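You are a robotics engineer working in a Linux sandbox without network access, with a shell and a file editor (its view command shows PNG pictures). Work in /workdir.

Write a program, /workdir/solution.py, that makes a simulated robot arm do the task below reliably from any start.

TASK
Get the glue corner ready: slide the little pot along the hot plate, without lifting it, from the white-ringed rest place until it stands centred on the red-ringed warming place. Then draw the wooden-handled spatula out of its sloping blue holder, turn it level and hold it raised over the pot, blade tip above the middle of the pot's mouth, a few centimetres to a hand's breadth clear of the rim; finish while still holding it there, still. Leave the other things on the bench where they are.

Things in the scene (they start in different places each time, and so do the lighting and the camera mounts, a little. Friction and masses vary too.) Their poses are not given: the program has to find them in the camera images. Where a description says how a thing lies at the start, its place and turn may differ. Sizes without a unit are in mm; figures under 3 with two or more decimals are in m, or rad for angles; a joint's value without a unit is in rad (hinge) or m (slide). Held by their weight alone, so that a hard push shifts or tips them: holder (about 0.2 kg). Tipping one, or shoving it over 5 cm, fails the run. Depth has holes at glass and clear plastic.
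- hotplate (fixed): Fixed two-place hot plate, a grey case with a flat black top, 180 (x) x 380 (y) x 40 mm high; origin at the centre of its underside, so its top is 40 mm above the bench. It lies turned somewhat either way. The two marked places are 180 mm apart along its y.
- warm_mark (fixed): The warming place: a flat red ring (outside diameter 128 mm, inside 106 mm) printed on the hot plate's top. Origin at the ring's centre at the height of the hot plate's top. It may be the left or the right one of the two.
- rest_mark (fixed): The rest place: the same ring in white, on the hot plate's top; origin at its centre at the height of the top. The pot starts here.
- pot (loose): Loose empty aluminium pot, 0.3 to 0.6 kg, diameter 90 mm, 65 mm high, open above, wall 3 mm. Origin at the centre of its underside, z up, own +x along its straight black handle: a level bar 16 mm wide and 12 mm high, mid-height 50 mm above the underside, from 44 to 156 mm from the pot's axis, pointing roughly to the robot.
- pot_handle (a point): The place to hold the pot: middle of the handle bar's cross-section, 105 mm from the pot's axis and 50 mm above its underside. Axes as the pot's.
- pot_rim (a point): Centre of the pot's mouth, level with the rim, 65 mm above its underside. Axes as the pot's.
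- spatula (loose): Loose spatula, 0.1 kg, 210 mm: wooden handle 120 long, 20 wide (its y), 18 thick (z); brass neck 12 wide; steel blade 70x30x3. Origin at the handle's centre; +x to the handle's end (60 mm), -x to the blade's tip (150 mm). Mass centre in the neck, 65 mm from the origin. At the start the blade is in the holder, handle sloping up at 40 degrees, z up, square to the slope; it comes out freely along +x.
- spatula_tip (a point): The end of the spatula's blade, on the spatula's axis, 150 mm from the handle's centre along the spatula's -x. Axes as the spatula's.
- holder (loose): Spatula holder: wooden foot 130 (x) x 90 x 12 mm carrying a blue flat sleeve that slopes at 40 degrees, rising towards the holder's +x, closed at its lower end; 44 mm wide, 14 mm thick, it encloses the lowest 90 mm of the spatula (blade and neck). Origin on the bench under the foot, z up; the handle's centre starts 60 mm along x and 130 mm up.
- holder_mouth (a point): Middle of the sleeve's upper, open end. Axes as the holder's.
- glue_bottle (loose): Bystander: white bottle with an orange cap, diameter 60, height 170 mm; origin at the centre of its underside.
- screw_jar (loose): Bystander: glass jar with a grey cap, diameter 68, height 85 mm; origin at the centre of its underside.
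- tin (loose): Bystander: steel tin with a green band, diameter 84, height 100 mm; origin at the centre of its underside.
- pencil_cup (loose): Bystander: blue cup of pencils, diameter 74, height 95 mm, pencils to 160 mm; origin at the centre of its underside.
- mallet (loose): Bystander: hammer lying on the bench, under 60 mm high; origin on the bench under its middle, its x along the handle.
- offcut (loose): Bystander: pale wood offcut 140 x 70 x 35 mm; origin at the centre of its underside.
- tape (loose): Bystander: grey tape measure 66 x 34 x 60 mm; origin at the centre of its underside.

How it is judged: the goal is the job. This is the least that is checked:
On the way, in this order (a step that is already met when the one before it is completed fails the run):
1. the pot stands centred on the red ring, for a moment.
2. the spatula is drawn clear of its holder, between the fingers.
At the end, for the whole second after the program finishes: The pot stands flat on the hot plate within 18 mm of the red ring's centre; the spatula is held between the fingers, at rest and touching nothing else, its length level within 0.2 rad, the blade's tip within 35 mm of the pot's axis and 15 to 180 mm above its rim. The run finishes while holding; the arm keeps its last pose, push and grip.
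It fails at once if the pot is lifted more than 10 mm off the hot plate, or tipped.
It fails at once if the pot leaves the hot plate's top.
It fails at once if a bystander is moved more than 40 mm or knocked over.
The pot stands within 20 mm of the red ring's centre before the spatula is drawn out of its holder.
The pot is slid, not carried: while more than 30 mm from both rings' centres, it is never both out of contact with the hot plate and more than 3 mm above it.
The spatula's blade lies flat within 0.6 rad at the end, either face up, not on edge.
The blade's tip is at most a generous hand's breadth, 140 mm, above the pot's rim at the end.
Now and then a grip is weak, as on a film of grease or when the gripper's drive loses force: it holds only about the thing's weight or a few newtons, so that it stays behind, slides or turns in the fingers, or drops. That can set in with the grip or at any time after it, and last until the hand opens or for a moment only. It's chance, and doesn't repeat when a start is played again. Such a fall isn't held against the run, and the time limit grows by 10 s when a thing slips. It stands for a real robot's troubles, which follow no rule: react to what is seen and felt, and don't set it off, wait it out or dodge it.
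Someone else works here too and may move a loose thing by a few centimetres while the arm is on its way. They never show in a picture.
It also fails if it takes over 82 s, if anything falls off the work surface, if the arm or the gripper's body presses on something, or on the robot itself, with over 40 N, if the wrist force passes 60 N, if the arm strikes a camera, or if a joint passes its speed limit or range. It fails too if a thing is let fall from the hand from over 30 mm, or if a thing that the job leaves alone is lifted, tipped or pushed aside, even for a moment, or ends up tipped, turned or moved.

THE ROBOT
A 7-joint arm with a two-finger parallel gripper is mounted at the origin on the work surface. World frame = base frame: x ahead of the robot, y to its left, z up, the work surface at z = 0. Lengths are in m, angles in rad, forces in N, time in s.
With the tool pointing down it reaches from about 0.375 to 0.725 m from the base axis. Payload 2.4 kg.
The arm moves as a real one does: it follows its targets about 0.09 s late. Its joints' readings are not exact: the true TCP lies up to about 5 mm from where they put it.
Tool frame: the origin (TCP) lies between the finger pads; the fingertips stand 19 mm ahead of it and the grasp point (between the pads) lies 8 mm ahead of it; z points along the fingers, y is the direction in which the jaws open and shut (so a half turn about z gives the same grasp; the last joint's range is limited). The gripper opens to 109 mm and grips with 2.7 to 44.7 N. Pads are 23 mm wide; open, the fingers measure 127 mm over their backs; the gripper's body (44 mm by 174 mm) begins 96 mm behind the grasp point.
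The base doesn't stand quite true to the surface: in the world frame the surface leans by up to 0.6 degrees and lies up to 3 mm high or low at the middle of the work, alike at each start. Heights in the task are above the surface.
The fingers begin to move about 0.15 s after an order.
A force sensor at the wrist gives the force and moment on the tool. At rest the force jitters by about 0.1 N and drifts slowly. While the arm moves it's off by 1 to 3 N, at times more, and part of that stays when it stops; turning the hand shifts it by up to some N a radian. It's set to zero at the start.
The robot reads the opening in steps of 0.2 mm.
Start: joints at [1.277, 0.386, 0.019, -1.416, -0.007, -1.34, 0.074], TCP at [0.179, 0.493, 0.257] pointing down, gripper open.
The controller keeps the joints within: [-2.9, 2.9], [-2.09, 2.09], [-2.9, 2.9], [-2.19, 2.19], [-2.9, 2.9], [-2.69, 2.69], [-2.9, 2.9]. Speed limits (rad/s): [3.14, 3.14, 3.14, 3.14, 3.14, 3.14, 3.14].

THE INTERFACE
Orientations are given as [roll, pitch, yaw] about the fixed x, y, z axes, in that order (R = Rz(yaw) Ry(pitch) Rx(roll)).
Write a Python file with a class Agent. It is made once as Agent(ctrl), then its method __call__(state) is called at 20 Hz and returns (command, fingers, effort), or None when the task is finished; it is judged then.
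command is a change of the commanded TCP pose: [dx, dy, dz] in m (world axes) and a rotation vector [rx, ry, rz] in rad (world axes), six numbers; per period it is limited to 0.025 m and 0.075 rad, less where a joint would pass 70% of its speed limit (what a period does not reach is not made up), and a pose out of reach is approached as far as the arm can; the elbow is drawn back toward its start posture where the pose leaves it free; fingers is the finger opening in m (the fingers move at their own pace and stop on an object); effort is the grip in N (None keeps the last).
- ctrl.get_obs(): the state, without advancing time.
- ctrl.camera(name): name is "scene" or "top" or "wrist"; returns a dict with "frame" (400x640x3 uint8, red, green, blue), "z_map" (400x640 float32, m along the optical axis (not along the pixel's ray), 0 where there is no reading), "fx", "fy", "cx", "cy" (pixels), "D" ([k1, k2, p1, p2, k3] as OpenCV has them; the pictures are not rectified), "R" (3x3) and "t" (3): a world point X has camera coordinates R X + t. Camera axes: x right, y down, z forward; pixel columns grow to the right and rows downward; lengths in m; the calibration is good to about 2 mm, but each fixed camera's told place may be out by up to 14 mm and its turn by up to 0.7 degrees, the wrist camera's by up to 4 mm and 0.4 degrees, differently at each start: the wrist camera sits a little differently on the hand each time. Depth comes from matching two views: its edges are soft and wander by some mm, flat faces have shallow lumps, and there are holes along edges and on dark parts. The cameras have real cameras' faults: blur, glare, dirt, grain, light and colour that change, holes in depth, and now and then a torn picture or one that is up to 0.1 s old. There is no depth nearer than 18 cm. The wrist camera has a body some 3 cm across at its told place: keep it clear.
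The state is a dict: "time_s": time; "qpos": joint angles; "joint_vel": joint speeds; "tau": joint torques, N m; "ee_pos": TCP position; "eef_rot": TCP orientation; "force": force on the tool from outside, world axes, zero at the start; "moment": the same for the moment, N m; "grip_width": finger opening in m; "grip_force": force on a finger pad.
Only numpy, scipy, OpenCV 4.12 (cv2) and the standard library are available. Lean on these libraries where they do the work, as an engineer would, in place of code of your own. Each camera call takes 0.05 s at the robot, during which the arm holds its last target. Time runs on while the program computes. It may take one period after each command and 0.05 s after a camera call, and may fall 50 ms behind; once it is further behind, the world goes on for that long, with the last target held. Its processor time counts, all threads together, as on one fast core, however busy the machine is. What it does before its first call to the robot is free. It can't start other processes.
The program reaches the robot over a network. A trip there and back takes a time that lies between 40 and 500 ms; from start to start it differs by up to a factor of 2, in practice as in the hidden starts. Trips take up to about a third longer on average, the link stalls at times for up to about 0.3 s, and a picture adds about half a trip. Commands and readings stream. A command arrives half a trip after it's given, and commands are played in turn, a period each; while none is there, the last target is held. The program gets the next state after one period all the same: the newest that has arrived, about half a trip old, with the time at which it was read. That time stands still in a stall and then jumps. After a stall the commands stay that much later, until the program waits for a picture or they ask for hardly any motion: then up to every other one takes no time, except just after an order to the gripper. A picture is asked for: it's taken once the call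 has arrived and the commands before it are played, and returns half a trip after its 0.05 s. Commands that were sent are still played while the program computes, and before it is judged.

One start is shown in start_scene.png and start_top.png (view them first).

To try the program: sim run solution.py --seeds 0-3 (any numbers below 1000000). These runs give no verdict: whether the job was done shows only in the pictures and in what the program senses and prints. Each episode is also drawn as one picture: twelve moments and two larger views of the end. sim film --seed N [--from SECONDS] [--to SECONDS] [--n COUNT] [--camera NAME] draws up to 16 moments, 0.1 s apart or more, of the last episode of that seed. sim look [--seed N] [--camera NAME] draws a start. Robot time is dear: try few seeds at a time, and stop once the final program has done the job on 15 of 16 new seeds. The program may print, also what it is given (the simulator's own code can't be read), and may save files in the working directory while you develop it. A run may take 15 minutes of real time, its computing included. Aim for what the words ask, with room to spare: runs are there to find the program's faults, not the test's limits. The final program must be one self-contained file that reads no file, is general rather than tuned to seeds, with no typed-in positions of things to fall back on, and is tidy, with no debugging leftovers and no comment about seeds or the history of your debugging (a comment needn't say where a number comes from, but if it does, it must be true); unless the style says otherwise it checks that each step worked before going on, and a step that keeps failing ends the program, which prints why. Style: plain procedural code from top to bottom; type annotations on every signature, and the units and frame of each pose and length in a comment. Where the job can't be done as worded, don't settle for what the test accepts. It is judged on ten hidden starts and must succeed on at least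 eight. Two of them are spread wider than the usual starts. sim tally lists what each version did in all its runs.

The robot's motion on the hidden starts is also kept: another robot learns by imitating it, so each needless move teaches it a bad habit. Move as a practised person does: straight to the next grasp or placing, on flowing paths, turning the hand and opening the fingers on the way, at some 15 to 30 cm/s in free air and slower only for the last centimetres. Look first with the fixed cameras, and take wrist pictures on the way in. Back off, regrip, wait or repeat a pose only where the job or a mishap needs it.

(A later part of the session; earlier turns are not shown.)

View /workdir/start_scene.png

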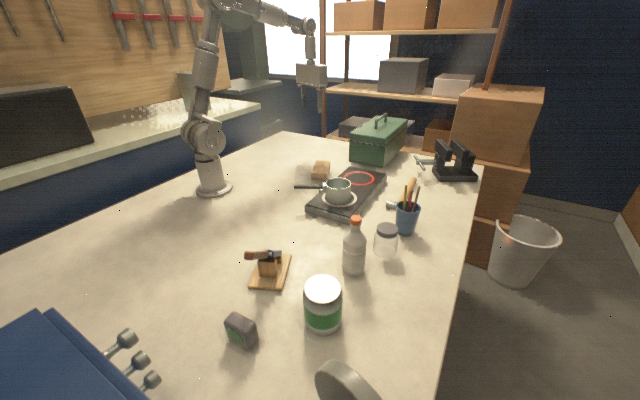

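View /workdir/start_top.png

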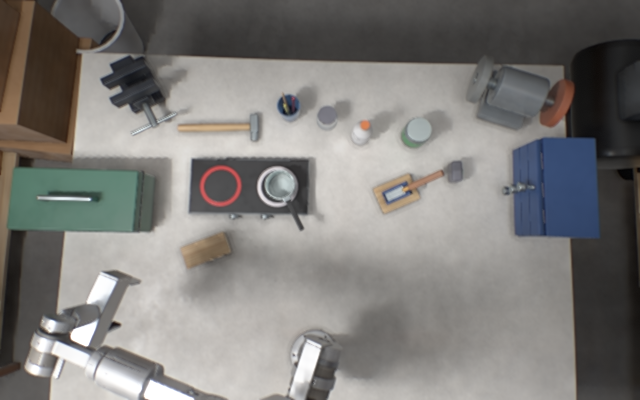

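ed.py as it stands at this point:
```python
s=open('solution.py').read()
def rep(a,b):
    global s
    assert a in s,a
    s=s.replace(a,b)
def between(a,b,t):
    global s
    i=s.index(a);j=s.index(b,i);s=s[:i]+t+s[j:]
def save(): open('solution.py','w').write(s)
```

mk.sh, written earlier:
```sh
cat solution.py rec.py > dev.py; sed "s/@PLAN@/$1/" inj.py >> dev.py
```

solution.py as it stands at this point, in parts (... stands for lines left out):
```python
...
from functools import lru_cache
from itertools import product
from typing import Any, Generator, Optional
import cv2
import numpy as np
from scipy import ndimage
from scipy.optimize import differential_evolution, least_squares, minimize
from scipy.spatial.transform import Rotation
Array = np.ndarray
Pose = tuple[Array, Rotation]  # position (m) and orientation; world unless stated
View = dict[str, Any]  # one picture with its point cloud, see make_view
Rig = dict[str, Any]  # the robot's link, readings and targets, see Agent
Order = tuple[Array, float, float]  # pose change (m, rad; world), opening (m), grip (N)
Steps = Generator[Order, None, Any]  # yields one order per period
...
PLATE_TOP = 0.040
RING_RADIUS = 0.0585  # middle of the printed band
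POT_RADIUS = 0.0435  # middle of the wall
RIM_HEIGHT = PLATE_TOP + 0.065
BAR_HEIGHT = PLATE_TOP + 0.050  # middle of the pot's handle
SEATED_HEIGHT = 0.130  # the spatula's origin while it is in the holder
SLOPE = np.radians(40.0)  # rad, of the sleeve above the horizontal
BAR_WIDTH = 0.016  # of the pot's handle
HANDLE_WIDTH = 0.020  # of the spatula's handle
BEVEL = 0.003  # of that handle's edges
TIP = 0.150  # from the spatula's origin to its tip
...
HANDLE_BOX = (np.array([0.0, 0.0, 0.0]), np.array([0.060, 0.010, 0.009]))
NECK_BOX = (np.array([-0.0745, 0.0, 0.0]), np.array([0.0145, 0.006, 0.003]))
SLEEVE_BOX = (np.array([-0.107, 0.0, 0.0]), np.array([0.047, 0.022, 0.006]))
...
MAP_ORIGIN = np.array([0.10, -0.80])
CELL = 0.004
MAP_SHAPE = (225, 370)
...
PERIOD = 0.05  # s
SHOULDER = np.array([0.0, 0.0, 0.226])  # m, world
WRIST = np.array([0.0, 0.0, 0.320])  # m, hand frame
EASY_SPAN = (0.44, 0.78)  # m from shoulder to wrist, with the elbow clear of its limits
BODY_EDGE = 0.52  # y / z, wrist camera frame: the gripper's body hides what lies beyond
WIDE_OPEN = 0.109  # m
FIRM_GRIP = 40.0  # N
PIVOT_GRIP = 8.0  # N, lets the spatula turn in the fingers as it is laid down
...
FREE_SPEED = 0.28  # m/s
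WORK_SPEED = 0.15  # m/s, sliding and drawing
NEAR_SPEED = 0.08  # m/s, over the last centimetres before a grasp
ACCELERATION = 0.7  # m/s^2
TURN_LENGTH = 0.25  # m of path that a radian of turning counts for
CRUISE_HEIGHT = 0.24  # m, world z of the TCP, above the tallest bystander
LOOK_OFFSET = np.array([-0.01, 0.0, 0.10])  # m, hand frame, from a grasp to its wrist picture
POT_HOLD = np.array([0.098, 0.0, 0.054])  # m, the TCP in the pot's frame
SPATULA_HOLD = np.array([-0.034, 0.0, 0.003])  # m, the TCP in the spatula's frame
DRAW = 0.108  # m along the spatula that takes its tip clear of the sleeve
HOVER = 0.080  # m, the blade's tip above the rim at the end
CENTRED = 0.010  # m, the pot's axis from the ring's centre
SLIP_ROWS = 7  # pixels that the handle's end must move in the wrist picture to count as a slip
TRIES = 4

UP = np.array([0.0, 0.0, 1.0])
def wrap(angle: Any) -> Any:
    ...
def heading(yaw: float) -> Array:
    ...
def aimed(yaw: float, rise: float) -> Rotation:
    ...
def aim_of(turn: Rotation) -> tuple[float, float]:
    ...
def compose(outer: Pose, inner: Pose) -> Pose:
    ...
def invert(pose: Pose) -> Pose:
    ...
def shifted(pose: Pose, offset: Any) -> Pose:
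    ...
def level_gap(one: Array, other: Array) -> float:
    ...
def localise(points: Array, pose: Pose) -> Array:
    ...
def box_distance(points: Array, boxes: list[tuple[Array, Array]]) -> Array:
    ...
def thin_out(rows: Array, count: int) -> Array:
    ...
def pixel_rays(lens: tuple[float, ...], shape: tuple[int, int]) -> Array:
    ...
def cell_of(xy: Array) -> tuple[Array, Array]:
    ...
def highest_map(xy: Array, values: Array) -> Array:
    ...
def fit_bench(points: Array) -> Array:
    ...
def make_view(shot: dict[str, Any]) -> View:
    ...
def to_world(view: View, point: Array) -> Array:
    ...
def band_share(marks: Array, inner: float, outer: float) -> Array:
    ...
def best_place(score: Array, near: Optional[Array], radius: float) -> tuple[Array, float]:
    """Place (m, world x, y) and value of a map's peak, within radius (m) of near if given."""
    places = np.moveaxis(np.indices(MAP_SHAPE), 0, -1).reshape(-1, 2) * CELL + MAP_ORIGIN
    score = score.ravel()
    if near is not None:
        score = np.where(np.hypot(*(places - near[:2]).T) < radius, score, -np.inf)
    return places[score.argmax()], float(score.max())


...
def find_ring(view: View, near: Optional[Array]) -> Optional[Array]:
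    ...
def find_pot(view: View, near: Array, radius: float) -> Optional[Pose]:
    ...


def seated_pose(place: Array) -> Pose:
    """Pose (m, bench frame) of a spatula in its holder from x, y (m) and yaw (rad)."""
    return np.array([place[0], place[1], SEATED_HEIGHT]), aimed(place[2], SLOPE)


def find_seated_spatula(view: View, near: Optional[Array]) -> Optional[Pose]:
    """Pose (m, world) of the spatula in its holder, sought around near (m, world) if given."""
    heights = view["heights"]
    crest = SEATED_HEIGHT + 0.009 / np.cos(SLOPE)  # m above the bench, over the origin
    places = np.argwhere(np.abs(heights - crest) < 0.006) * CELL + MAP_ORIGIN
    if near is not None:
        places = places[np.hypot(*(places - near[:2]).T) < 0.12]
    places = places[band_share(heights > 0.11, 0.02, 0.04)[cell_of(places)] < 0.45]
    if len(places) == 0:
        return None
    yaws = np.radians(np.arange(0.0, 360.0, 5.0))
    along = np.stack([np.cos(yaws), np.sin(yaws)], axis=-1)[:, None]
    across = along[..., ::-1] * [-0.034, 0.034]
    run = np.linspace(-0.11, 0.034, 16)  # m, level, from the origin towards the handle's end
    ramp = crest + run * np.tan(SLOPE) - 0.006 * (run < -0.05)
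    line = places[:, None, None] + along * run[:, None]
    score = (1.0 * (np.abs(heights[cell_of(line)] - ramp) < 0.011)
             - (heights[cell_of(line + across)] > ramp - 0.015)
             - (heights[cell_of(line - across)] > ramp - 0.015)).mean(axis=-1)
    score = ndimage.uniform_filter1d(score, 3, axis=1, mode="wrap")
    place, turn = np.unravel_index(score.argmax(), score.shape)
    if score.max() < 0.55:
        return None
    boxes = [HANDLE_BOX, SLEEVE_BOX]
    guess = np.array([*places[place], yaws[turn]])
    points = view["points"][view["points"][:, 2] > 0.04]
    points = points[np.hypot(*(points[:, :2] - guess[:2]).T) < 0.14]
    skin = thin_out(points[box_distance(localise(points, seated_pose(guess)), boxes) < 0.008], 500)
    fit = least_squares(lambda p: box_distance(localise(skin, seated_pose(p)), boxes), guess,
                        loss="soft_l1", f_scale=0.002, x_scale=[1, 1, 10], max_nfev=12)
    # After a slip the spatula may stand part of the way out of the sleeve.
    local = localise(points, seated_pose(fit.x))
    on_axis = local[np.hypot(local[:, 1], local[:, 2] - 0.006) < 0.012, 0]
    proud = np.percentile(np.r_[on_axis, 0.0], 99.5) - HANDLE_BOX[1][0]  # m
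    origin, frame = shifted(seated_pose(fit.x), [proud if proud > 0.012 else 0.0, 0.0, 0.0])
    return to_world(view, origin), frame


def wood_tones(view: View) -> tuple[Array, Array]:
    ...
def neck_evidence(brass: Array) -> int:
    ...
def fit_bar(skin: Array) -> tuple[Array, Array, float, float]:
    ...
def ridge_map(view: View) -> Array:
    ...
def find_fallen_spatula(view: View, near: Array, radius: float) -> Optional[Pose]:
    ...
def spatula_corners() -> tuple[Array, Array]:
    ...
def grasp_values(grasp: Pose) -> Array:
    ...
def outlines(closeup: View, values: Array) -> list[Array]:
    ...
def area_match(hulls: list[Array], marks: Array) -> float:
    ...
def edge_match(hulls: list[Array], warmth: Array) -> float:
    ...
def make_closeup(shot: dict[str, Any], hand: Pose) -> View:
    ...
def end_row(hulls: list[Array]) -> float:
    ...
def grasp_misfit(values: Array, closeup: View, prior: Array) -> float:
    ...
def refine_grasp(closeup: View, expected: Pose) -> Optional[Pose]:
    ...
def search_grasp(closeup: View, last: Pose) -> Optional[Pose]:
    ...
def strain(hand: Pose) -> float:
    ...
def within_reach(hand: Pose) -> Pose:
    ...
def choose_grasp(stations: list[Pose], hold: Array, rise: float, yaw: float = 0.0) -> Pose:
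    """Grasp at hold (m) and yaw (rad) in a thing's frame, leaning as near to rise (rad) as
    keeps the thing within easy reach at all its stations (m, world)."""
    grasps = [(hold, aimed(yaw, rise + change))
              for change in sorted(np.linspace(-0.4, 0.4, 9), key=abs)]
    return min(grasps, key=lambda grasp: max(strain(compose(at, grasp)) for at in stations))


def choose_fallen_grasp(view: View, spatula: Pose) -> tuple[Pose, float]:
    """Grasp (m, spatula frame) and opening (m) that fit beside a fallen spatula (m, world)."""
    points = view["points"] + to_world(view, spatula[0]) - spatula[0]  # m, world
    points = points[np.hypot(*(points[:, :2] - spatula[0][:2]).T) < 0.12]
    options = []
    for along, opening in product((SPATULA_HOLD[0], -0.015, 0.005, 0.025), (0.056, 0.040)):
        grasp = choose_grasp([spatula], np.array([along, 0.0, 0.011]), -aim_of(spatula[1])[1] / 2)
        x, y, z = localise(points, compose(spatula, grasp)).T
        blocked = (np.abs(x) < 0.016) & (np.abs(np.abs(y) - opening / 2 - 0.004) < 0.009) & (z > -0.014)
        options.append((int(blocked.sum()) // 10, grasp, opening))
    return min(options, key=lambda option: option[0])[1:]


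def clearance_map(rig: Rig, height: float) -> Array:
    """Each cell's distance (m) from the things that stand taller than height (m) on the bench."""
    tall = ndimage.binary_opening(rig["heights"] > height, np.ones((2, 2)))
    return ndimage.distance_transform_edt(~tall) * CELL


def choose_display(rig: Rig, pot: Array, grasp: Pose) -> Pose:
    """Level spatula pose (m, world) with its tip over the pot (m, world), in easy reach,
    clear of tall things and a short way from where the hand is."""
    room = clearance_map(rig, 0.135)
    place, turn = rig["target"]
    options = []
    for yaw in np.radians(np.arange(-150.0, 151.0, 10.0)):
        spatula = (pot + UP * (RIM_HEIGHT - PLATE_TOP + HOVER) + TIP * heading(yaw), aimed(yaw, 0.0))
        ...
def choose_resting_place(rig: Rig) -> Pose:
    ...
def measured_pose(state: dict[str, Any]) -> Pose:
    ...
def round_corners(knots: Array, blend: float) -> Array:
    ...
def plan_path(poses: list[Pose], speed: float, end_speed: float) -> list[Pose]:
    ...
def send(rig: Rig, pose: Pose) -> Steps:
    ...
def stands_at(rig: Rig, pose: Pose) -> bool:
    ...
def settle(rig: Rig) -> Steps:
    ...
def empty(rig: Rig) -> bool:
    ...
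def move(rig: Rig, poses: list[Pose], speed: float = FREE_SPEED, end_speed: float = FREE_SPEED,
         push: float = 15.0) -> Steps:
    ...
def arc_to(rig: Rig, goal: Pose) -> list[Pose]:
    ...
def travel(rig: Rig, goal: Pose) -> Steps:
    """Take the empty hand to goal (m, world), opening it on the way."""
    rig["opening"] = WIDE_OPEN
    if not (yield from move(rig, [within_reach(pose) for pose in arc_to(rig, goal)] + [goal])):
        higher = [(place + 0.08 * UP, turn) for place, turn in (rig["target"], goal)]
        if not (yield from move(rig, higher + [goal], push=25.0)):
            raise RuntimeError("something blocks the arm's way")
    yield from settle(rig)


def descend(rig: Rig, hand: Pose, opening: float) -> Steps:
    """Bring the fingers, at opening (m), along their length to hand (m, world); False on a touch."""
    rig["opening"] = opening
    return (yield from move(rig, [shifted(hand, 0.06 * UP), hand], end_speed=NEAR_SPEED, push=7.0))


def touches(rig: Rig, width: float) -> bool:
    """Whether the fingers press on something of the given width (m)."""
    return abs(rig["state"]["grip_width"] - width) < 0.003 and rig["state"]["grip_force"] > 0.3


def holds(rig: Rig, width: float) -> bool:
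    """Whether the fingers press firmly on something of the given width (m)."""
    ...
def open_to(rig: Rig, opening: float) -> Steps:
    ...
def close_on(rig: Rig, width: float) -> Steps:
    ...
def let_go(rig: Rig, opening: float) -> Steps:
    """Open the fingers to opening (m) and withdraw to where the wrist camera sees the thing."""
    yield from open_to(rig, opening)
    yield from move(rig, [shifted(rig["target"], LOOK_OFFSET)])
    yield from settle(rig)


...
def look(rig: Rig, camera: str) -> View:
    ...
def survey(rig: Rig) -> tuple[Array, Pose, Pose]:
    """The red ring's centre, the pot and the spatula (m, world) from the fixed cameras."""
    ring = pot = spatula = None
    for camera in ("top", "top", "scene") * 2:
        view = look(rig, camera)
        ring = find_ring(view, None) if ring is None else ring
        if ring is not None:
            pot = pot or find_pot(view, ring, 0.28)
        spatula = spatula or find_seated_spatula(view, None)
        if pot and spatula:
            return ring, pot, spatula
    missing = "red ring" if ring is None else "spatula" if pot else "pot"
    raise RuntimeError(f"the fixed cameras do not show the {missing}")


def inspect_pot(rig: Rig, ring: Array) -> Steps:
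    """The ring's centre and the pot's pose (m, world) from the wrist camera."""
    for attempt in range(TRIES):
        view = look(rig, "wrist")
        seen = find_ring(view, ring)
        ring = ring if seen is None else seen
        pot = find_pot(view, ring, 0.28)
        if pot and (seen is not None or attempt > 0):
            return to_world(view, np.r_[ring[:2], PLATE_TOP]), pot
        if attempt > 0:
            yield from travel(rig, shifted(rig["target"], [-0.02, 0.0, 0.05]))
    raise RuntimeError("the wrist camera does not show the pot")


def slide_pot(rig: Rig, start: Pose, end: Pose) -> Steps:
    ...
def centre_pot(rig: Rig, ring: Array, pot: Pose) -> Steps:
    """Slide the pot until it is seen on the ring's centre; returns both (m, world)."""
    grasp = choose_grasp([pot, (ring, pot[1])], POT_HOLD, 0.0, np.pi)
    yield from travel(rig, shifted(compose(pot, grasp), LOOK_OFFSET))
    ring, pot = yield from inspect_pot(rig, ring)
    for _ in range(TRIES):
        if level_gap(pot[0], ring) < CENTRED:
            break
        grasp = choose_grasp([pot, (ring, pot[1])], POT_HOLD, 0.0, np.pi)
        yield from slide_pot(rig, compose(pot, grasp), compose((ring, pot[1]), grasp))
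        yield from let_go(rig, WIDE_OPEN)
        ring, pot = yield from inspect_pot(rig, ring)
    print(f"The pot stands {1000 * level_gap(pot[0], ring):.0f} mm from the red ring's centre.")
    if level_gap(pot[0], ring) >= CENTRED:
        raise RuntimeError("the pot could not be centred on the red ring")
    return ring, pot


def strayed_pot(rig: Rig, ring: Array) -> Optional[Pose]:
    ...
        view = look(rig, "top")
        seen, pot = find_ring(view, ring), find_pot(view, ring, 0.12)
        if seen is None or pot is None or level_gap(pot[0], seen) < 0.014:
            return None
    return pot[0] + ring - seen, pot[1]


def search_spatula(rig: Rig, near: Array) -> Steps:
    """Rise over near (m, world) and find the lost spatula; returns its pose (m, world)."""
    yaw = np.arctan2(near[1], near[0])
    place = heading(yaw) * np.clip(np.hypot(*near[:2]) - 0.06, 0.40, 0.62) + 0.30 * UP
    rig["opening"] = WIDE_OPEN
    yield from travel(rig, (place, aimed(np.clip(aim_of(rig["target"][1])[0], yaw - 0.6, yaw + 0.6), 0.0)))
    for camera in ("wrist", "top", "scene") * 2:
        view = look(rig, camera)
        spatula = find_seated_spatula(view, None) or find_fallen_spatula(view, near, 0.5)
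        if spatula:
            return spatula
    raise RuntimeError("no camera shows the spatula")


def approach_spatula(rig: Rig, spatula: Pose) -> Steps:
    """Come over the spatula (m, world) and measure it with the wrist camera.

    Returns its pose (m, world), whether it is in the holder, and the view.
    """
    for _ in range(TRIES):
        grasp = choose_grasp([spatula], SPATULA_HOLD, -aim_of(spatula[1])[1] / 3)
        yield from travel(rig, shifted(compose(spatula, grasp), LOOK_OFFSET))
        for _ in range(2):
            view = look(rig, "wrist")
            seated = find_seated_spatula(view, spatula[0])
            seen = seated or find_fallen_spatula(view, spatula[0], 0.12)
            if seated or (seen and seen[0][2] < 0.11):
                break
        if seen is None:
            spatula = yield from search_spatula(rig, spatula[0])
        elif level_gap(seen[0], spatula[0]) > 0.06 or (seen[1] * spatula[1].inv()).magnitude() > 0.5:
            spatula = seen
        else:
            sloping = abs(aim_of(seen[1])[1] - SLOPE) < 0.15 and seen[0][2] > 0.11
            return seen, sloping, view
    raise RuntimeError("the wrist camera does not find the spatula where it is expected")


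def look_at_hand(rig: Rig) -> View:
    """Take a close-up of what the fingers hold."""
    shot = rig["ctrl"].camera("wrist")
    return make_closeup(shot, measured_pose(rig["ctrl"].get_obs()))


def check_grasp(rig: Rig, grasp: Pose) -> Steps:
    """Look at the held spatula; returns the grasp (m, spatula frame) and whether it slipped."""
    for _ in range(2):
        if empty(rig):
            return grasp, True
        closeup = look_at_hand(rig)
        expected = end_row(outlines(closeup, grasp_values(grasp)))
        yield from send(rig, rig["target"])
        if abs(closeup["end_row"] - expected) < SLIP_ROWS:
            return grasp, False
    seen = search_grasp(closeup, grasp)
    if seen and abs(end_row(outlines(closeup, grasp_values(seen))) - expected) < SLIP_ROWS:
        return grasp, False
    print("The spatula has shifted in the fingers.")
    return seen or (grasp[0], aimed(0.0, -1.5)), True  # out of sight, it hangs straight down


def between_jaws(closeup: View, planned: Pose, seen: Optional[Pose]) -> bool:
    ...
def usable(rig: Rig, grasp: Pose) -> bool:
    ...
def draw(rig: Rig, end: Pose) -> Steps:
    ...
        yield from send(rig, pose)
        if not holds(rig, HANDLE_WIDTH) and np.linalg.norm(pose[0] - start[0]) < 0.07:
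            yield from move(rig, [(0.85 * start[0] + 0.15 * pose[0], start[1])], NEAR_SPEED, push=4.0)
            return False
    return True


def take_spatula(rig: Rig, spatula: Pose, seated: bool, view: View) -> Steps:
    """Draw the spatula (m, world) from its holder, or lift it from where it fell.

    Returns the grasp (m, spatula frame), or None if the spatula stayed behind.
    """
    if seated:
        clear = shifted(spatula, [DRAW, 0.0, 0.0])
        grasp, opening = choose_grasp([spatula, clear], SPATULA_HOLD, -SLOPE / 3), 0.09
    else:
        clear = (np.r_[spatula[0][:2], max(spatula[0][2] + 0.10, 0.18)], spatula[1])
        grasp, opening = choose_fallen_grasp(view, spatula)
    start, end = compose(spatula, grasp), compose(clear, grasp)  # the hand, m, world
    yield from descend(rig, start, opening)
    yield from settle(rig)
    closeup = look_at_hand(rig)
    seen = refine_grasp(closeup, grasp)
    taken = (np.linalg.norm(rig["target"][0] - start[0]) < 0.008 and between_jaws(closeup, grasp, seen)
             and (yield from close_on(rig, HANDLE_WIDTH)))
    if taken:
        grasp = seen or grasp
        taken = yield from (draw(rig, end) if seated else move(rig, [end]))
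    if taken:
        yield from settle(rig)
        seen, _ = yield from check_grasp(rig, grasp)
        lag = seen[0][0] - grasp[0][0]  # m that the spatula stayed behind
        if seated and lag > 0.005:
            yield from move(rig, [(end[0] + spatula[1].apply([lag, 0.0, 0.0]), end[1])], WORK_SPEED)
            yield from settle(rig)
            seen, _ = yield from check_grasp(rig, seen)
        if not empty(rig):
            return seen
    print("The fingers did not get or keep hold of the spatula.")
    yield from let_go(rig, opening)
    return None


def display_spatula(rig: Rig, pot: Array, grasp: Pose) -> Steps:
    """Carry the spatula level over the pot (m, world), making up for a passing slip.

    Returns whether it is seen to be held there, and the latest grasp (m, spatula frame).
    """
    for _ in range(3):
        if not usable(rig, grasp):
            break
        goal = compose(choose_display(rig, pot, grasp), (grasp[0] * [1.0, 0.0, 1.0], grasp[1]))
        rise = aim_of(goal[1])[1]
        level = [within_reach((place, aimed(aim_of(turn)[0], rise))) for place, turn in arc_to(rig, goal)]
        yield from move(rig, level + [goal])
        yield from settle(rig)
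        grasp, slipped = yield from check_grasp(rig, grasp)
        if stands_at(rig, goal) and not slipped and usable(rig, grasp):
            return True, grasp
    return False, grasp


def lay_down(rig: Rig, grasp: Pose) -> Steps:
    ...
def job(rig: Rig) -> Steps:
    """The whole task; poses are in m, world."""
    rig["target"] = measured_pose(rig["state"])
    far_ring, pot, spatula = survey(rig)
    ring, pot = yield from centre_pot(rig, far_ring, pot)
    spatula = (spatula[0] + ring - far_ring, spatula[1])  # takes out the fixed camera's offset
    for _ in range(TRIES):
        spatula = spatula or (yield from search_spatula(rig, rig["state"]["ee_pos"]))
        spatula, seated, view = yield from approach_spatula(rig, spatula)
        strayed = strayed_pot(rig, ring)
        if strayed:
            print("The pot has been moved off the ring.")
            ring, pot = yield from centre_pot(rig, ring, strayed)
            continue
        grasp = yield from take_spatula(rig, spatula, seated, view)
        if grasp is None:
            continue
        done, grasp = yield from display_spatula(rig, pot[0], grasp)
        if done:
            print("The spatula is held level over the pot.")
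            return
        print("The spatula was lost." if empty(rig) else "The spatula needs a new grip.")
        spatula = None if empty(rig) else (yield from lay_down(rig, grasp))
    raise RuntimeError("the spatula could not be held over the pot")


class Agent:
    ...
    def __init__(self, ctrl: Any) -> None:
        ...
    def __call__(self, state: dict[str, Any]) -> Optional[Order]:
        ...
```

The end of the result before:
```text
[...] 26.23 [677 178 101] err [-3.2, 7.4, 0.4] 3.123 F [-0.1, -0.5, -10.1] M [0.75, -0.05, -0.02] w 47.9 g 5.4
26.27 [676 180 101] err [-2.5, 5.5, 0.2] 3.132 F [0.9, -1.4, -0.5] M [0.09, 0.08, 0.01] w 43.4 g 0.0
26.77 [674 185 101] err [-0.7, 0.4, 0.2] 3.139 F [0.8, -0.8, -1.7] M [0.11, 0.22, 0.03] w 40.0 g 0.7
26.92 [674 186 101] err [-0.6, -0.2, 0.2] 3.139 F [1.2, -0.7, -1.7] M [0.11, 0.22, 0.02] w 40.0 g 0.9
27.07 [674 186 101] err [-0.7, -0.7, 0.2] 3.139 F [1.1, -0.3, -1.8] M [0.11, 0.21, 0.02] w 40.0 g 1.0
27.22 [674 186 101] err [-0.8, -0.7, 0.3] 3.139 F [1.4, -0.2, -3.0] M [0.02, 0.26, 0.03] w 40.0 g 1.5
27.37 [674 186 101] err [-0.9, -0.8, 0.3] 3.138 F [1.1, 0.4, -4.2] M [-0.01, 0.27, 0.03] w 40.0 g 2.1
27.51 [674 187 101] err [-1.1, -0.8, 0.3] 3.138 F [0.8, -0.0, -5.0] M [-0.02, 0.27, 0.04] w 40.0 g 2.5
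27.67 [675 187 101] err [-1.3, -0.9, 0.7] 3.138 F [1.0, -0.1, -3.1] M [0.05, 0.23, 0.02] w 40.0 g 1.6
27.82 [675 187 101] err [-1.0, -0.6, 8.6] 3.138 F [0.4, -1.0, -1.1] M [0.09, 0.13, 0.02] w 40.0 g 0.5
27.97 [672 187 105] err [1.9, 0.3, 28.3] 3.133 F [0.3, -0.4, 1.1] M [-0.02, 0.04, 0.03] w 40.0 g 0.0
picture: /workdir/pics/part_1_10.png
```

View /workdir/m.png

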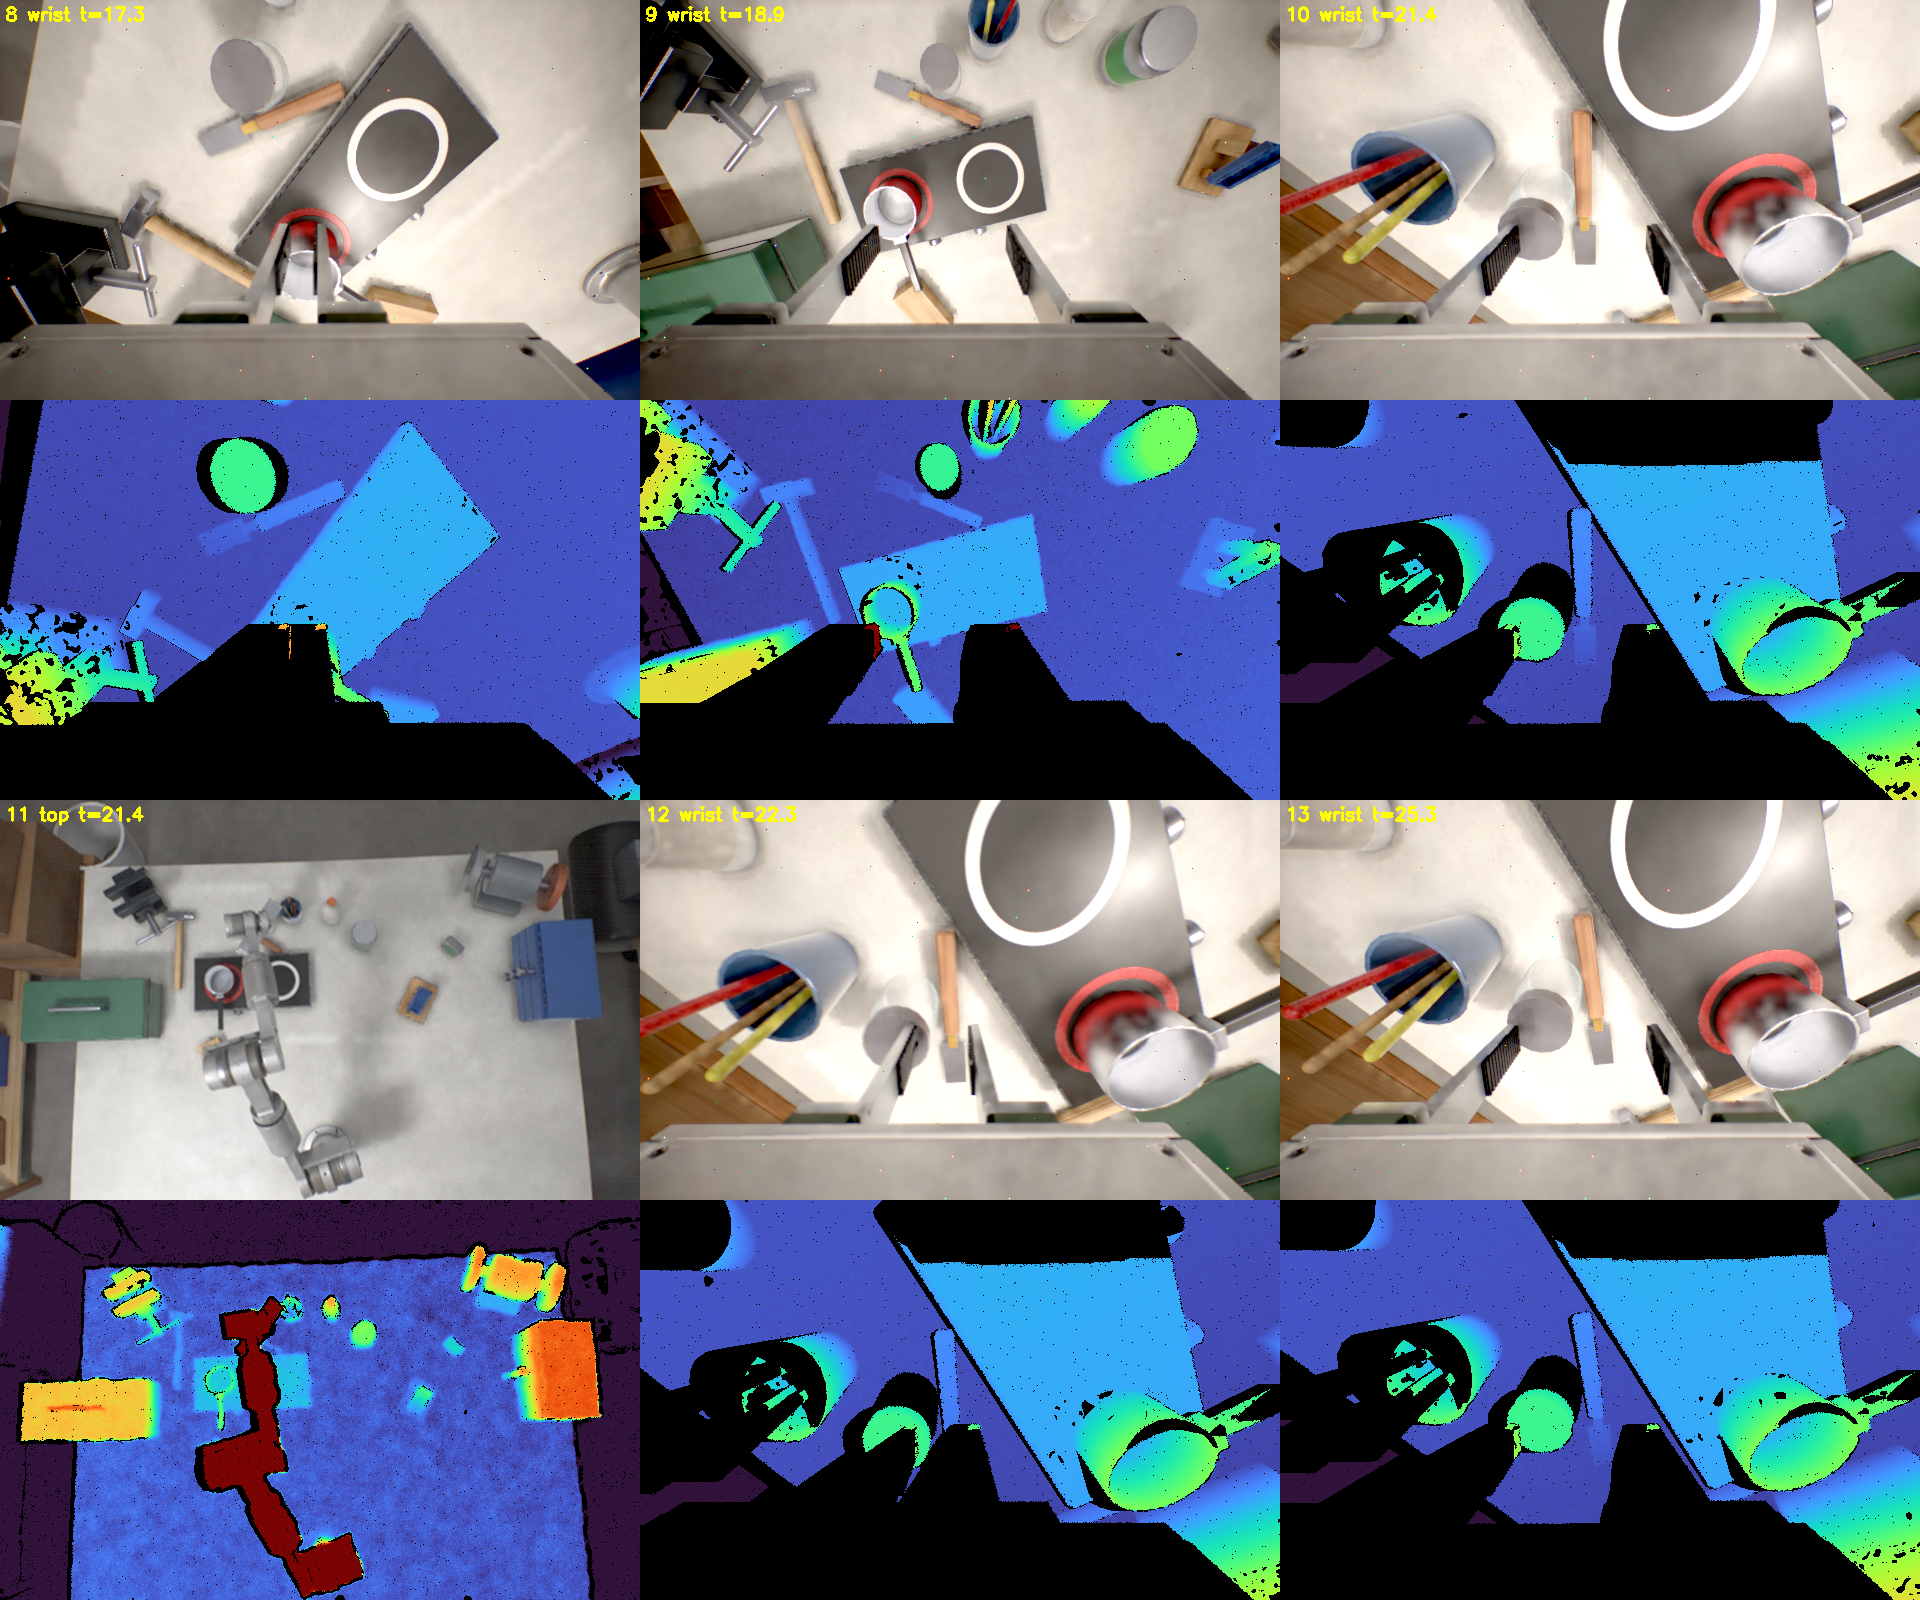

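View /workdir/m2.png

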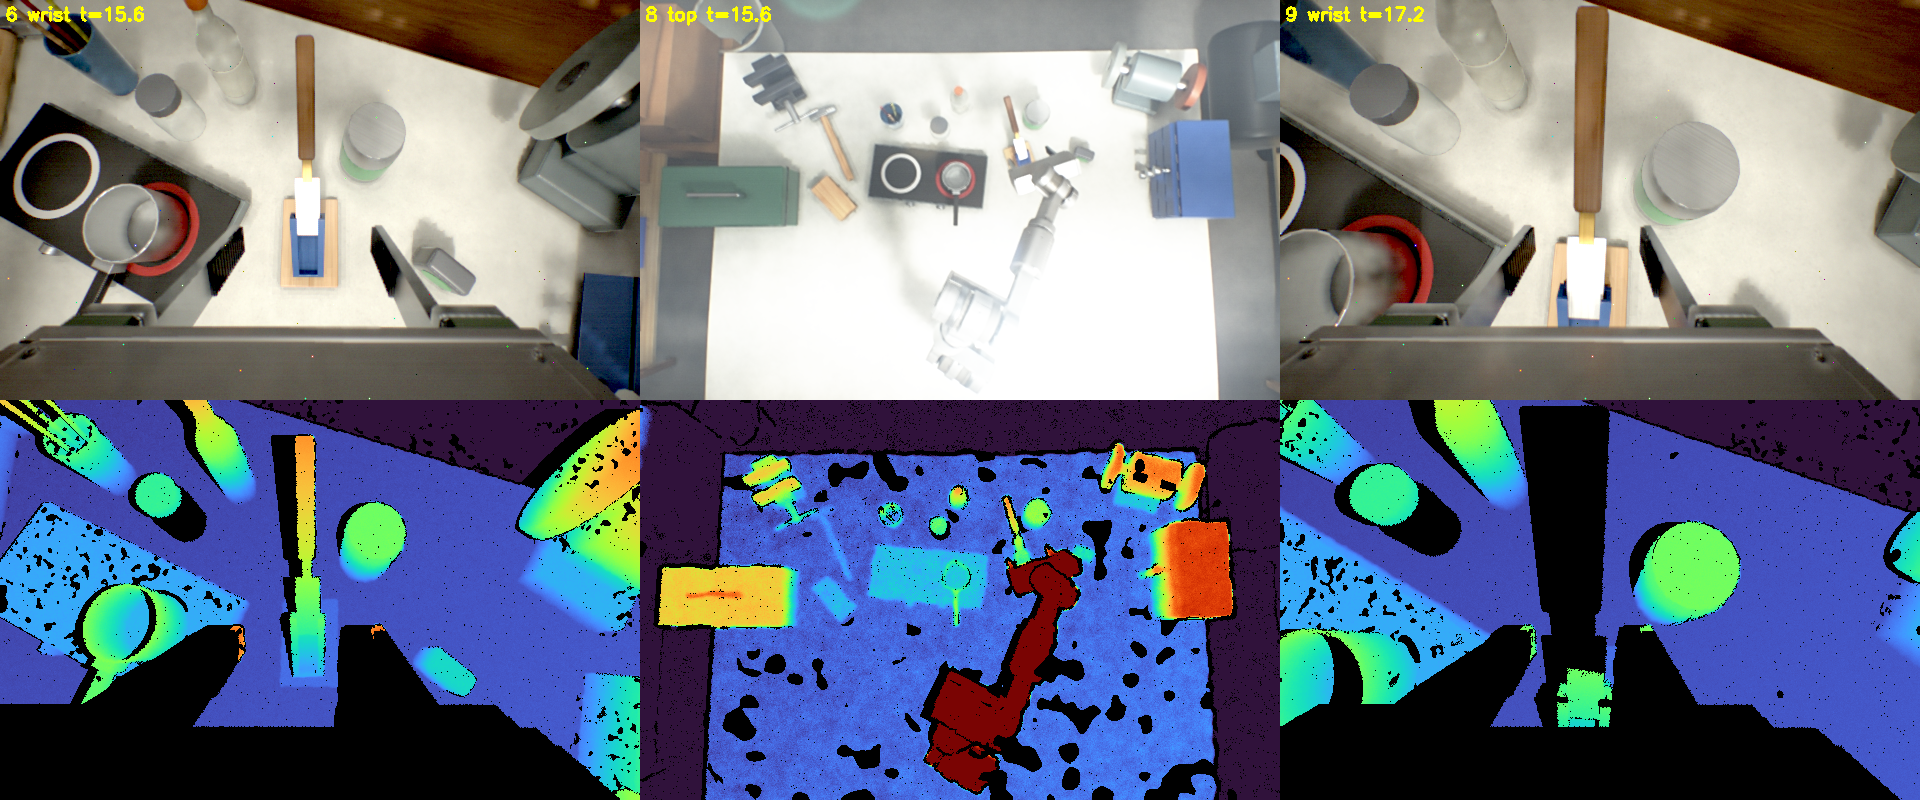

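```bash
cd /workdir; python3 - <<'E'
from ed import *
between("def choose_fallen_grasp","def clearance_map",'''def choose_fallen_grasp(view: View, spatula: Pose) -> tuple[Pose, float]:
    """Grasp (m, spatula frame) and opening (m) that fit beside a fallen spatula (m, world)."""
    cells = np.argwhere(view["heights"] < 0.18)
    points = np.column_stack([cells * CELL + MAP_ORIGIN, view["heights"][tuple(cells.T)]])
    points = points[(np.hypot(*(points[:, :2] - spatula[0][:2]).T) < 0.2) & (points[:, 2] > 0.007)]
    points += to_world(view, spatula[0]) - spatula[0]  # m, world: the tops of the things around
    options = []
    for lean, along, opening in product((0.0, -0.3, 0.3), (SPATULA_HOLD[0], -0.015, 0.005, 0.025),
                                        (0.056, 0.040, 0.032)):
        grasp = choose_grasp([spatula], np.array([along, 0.0, 0.011]), lean - aim_of(spatula[1])[1] / 2)
        x, y, z = localise(points, compose(spatula, grasp)).T  # m, hand frame
        fingers = ((np.abs(x) < 0.016) & (z > -0.014) & (np.abs(y) > max(opening / 2 - 0.005, 0.015))
                   & (np.abs(y) < opening / 2 + 0.014))
        body = (np.abs(x) < 0.028) & (np.abs(y) < 0.093) & (z > 0.07)
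        options.append((int(np.sum(fingers | body)) // 2, grasp, opening))
    blocked, grasp, opening = min(options, key=lambda option: option[0])
    if blocked > 6:
        raise RuntimeError("the spatula lies where the hand has no room to take it")
    return grasp, opening


''')
between("def descend","def touches",'''def descend(rig: Rig, hand: Pose, opening: float) -> Steps:
    """Bring the fingers, at opening (m), along their length to hand (m, world); False on a touch."""
    rig["opening"] = opening
    back = max(localise(rig["target"][0], hand)[2] - 0.04, 0.05)  # m at which they are in line
    return (yield from move(rig, [shifted(hand, back * UP), hand], end_speed=NEAR_SPEED, push=7.0))


''')
between("def approach_spatula","def look_at_hand",'''def sheathed(spatula: Pose) -> bool:
    """Whether a spatula (m, world) slopes up out of something and has to be drawn lengthwise."""
    return spatula[0][2] > 0.10 and aim_of(spatula[1])[1] > 0.25


def find_spatula(view: View, near: Array, radius: float, handled: bool) -> Optional[Pose]:
    """The spatula's pose (m, world), in its holder or not, within radius (m) of near (m, world).
    Once it has been handled it may hang crooked in the sleeve."""
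    seated = find_seated_spatula(view, near, radius)
    if seated and not handled:
        return seated
    loose = find_fallen_spatula(view, near, radius)
    crooked = seated and loose and sheathed(loose) and level_gap(loose[0], seated[0]) > 0.02
    return loose if crooked else seated or loose


def search_spatula(rig: Rig, near: Array) -> Steps:
    """Rise over near (m, world) and find the lost spatula; returns its pose (m, world)."""
    yaw = np.arctan2(near[1], near[0])
    place = heading(yaw) * np.clip(np.hypot(*near[:2]) - 0.06, 0.40, 0.62) + 0.30 * UP
    turn = aimed(np.clip(aim_of(rig["target"][1])[0], yaw - 1.0, yaw + 1.0), 0.0)
    yield from travel(rig, (place, turn))
    for camera in ("wrist", "wrist", "top", "scene", "top"):
        spatula = find_spatula(look(rig, camera), near, 0.4, handled=True)
        if spatula:
            return spatula
    raise RuntimeError("no camera shows the spatula")


def approach_spatula(rig: Rig, spatula: Pose, handled: bool) -> Steps:
    """Come over the spatula (m, world); returns its pose (m, world) in a wrist view, and the view."""
    for _ in range(TRIES):
        grasp = choose_grasp([spatula], SPATULA_HOLD, -aim_of(spatula[1])[1] / 3)
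        place, turn = shifted(compose(spatula, grasp), LOOK_OFFSET)
        if not sheathed(spatula):
            place[2] = max(place[2], 0.21)  # m, world: the open fingers stay above the bystanders
        yield from travel(rig, within_reach((place, turn)))
        for _ in range(2):
            view = look(rig, "wrist")
            seen = find_spatula(view, spatula[0], 0.14, handled)
            if seen:
                break
        if seen is None:
            spatula = yield from search_spatula(rig, spatula[0])
        elif level_gap(seen[0], spatula[0]) > 0.06 or (seen[1] * spatula[1].inv()).magnitude() > 0.5:
            spatula = seen
        else:
            return seen, view
    raise RuntimeError("the wrist camera does not find the spatula where it is expected")


''')
i=s.index("def search_spatula") if False else None
between("def search_spatula","def sheathed","")
rep('''def find_seated_spatula(view: View, near: Optional[Array]) -> Optional[Pose]:
    """Pose (m, world) of the spatula in its holder, sought around near (m, world) if given."""''','''def find_seated_spatula(view: View, near: Array, radius: float) -> Optional[Pose]:
    """Pose (m, world) of the spatula in its holder, within radius (m) of near (m, world)."""''')
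rep('''    if near is not None:
        places = places[np.hypot(*(places - near[:2]).T) < 0.12]''','''    places = places[np.hypot(*(places - near[:2]).T) < radius]''')
rep("find_seated_spatula(view, None)","find_seated_spatula(view, SHOULDER, 0.9)")
between("def take_spatula","def display_spatula",'''def grip_spatula(rig: Rig, spatula: Pose, grasp: Pose, opening: float) -> Steps:
    """Come down at opening (m) on the spatula (m, world) and close at grasp (m, spatula frame).
    Returns the grasp as the wrist camera sees it, or None if there is no firm one."""
    hand = compose(spatula, grasp)
    yield from descend(rig, hand, opening)
    if np.linalg.norm(rig["target"][0] - hand[0]) > 0.008:
        return None
    yield from settle(rig)
    closeup = look_at_hand(rig)
    seen = refine_grasp(closeup, grasp)
    if between_jaws(closeup, grasp, seen) and (yield from close_on(rig, HANDLE_WIDTH)):
        return seen or grasp
    return None


def take_spatula(rig: Rig, spatula: Pose, view: View) -> Steps:
    """Draw the spatula (m, world) from its holder, or lift it from where it fell.

    Returns the grasp (m, spatula frame), or None if the spatula stayed behind.
    """
    axis = spatula[1].apply([1.0, 0.0, 0.0])  # world
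    if sheathed(spatula):
        tip = spatula[0] - TIP * axis
        climb = to_world(view, np.r_[tip[:2], CLEAR_HEIGHT])[2] - tip[2]  # m
        way = axis * np.clip(climb / axis[2], 0.04, 0.12)  # m, world
        stations = [spatula, (spatula[0] + way, spatula[1])]
        grasp, opening = choose_grasp(stations, SPATULA_HOLD, -aim_of(spatula[1])[1] / 3), 0.09
    else:
        way = UP * max(0.10, 0.20 - spatula[0][2])
        grasp, opening = choose_fallen_grasp(view, spatula)
    place, turn = compose(spatula, grasp)  # the hand, m, world
    end = (place + way, turn)
    grasp = yield from grip_spatula(rig, spatula, grasp, opening)
    if grasp and (yield from (draw(rig, end) if sheathed(spatula) else move(rig, [end]))):
        seen, _ = yield from check_grasp(rig, grasp)
        lag = seen[0][0] - grasp[0][0]  # m that the spatula stayed behind
        if sheathed(spatula) and lag > 0.005 and not empty(rig):
            yield from move(rig, [(end[0] + lag * axis, turn)], WORK_SPEED)
            seen, _ = yield from check_grasp(rig, seen)
        if not empty(rig):
            return seen
    print("The fingers did not get or keep hold of the spatula.")
    yield from let_go(rig, opening)
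    return None


''')
rep('''whether it slipped."""
''','''whether it slipped."""
    yield from settle(rig)
''')
rep('''        yield from settle(rig)
        grasp, slipped''','''        grasp, slipped''')
rep("DRAW = 0.108  # m along the spatula that takes its tip clear of the sleeve","CLEAR_HEIGHT = 0.103  # m above the bench at which the drawn tip is clear of the sleeve")
rep('''    for _ in range(TRIES):
        spatula = spatula or (yield''','''    for attempt in range(TRIES):
        spatula = spatula or (yield''')
rep("spatula, seated, view = yield from approach_spatula(rig, spatula)","spatula, view = yield from approach_spatula(rig, spatula, handled=attempt > 0)")
rep("take_spatula(rig, spatula, seated, view)","take_spatula(rig, spatula, view)")
save()
r=open('inj.py').read().replace("        o=super()","        if mode and mode[0]=='weak': SPATULA_HOLD[0]=0.015\n        o=super()")
open('inj.py','w').write(r)
E
sh mk.sh "{'02343':('weak',3,999,True),'01907':(0.026,76,86,False),'01738':(0.022,12,16,True),'01401':(0.0200,55,59,True),'00018':('weak',50,999,False)}"; sim run dev.py --seeds 9-13 | grep -v "spatula None"
```

```text
seed 9: ran (33.98 s, 0.43 s of it while the program computed)
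  peaks (forces smoothed over 0.04 s; joint_speed as a share of its limit): {'wrist_N': 3.16, 'joint_speed': 0.36}
  printed:
      find_seated_spatula [ 0.5992 -0.2699  0.1347] -0.644 0.698
    The pot stands 4 mm from the red ring's centre.
      find_seated_spatula [ 0.5814 -0.269   0.1286] -0.604 0.698
      refine_grasp [0.0185 0.001  0.0057] 0.000 -0.233
    INJECT ('weak', 3, 999, True) 11.6667 [ 0.5908 -0.2743  0.1409]
      search_grasp [ 0.0431  0.0004 -0.0042] 0.000 -1.154
    The spatula has shifted in the fingers.
      search_grasp [ 0.0678 -0.0013 -0.0076] 0.000 -1.167
    The spatula needs a new grip.
      find_fallen_spatula [ 0.4335 -0.3568  0.0149] -0.778 0.074
      refine_grasp [0.0505 0.     0.0147] 0.000 -0.037
    The fingers did not get or keep hold of the spatula.
      find_fallen_spatula [ 0.433  -0.3566  0.0146] -0.761 0.072
      refine_grasp None
    The fingers did not get or keep hold of the spatula.
      find_fallen_spatula [ 0.4339 -0.3566  0.0147] -0.767 0.071
      refine_grasp None
    The fingers did not get or keep hold of the spatula.
    Stopped: the spatula could not be held over the pot.
    q4 -1.75 -1.02 q6 -0.47 q7 0.35 pics 19
    tag 02343 32.3417
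seed 10: stopped at 26.91 s: the force at the wrist passed 60 N (26.91 s, 0.24 s of it while the program computed)
  peaks (forces smoothed over 0.04 s; joint_speed as a share of its limit): {'wrist_N': 61.88, 'joint_speed': 0.61}
  printed:
      find_seated_spatula [ 0.5257 -0.3355  0.127 ] -0.426 0.698
    The pot stands 3 mm from the red ring's centre.
      find_seated_spatula [ 0.5219 -0.343   0.1242] -0.471 0.698
      refine_grasp [-0.0321 -0.0002  0.0036] 0.000 -0.233
    INJECT (0.026, 76, 86, False) 16.5917 [0.6015 0.1591 0.2285]
      search_grasp [ 0.0667 -0.0014  0.0058] 0.000 -1.246
    The spatula has shifted in the fingers.
    The spatula was lost.
      find_fallen_spatula [0.6743 0.1521 0.0081] -1.282 0.001
      find_fallen_spatula [0.6775 0.1516 0.0085] -1.267 0.004
      refine_grasp [0.0269 0.0013 0.011 ] 0.000 -0.002
    The fingers did not get or keep hold of the spatula.
      find_fallen_spatula [0.6796 0.1509 0.0089] -1.267 0.004
seed 11: ran (23.5 s, 0.06 s of it while the program computed)
  peaks (forces smoothed over 0.04 s; joint_speed as a share of its limit): {'wrist_N': 2.59, 'joint_speed': 0.53}
  printed:
      find_seated_spatula [ 0.6206 -0.1815  0.1348] 0.396 0.698
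    The pot stands 4 mm from the red ring's centre.
      find_seated_spatula [ 0.6297 -0.187   0.124 ] 0.323 0.698
      refine_grasp [-0.0318 -0.0001  0.0045] 0.000 -0.233
    INJECT (0.022, 12, 16, True) 12.45 [ 0.6327 -0.1853  0.1321]
    The fingers did not get or keep hold of the spatula.
      find_fallen_spatula [ 0.6894 -0.1666  0.1421] 0.308 0.474
      find_fallen_spatula [ 0.6905 -0.1685  0.1436] 0.312 0.474
      refine_grasp [-0.0321 -0.0026  0.0089] 0.000 -0.158
    The spatula is held level over the pot.
    q4 -2.0 -0.8 q6 -0.61 q7 1.18 pics 12
    tag 01738 21.95
seed 12: ran (18.36 s, 0.06 s of it while the program computed)
  peaks (forces smoothed over 0.04 s; joint_speed as a share of its limit): {'wrist_N': 6.0, 'joint_speed': 0.58}
  printed:
      find_seated_spatula [ 0.5712 -0.2634  0.1293] -0.215 0.698
    The pot stands 2 mm from the red ring's centre.
      find_seated_spatula [ 0.5642 -0.2757  0.1311] -0.225 0.698
      refine_grasp [-0.0308  0.0019  0.0036] 0.000 -0.233
    INJECT (0.02, 55, 59, True) 15.525 [ 0.6025 -0.0518  0.2378]
    The spatula is held level over the pot.
    q4 -1.91 -0.82 q6 -0.39 q7 1.24 pics 8
    tag 01401 16.7917
seed 13: ran (37.02 s, 0.18 s of it while the program computed)
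  peaks (forces smoothed over 0.04 s; joint_speed as a share of its limit): {'wrist_N': 3.55, 'joint_speed': 0.54}
  printed:
      find_seated_spatula [ 0.6054 -0.2846  0.1429] -0.495 0.698
    The pot stands 2 mm from the red ring's centre.
      find_seated_spatula [ 0.5841 -0.2912  0.1286] -0.416 0.698
      refine_grasp [0.0175 0.0015 0.0054] 0.000 -0.233
    INJECT ('weak', 50, 999, False) 14.8417 [ 0.5994 -0.1959  0.2376]
      search_grasp [-0.0001  0.002   0.0188] 0.000 -0.773
    The spatula has shifted in the fingers.
    The spatula needs a new grip.
      find_fallen_spatula [ 0.3764 -0.263   0.0162] 1.818 0.098
      find_fallen_spatula [ 0.3822 -0.26    0.0162] 1.840 0.091
      refine_grasp [ 0.0281 -0.0005  0.0112] 0.000 -0.145
    The spatula is held level over the pot.
    q4 -2.04 -0.81 q6 -0.49 q7 2.27 pics 15
    tag 00018 35.375
seed 9 drawn, picture: /workdir/pics/film_41_9.png
seed 10 drawn, picture: /workdir/pics/film_41_10.png
seed 11 drawn, picture: /workdir/pics/film_41_11.png
seed 12 drawn, picture: /workdir/pics/film_41_12.png
seed 13 drawn, picture: /workdir/pics/film_41_13.png
5 run
```

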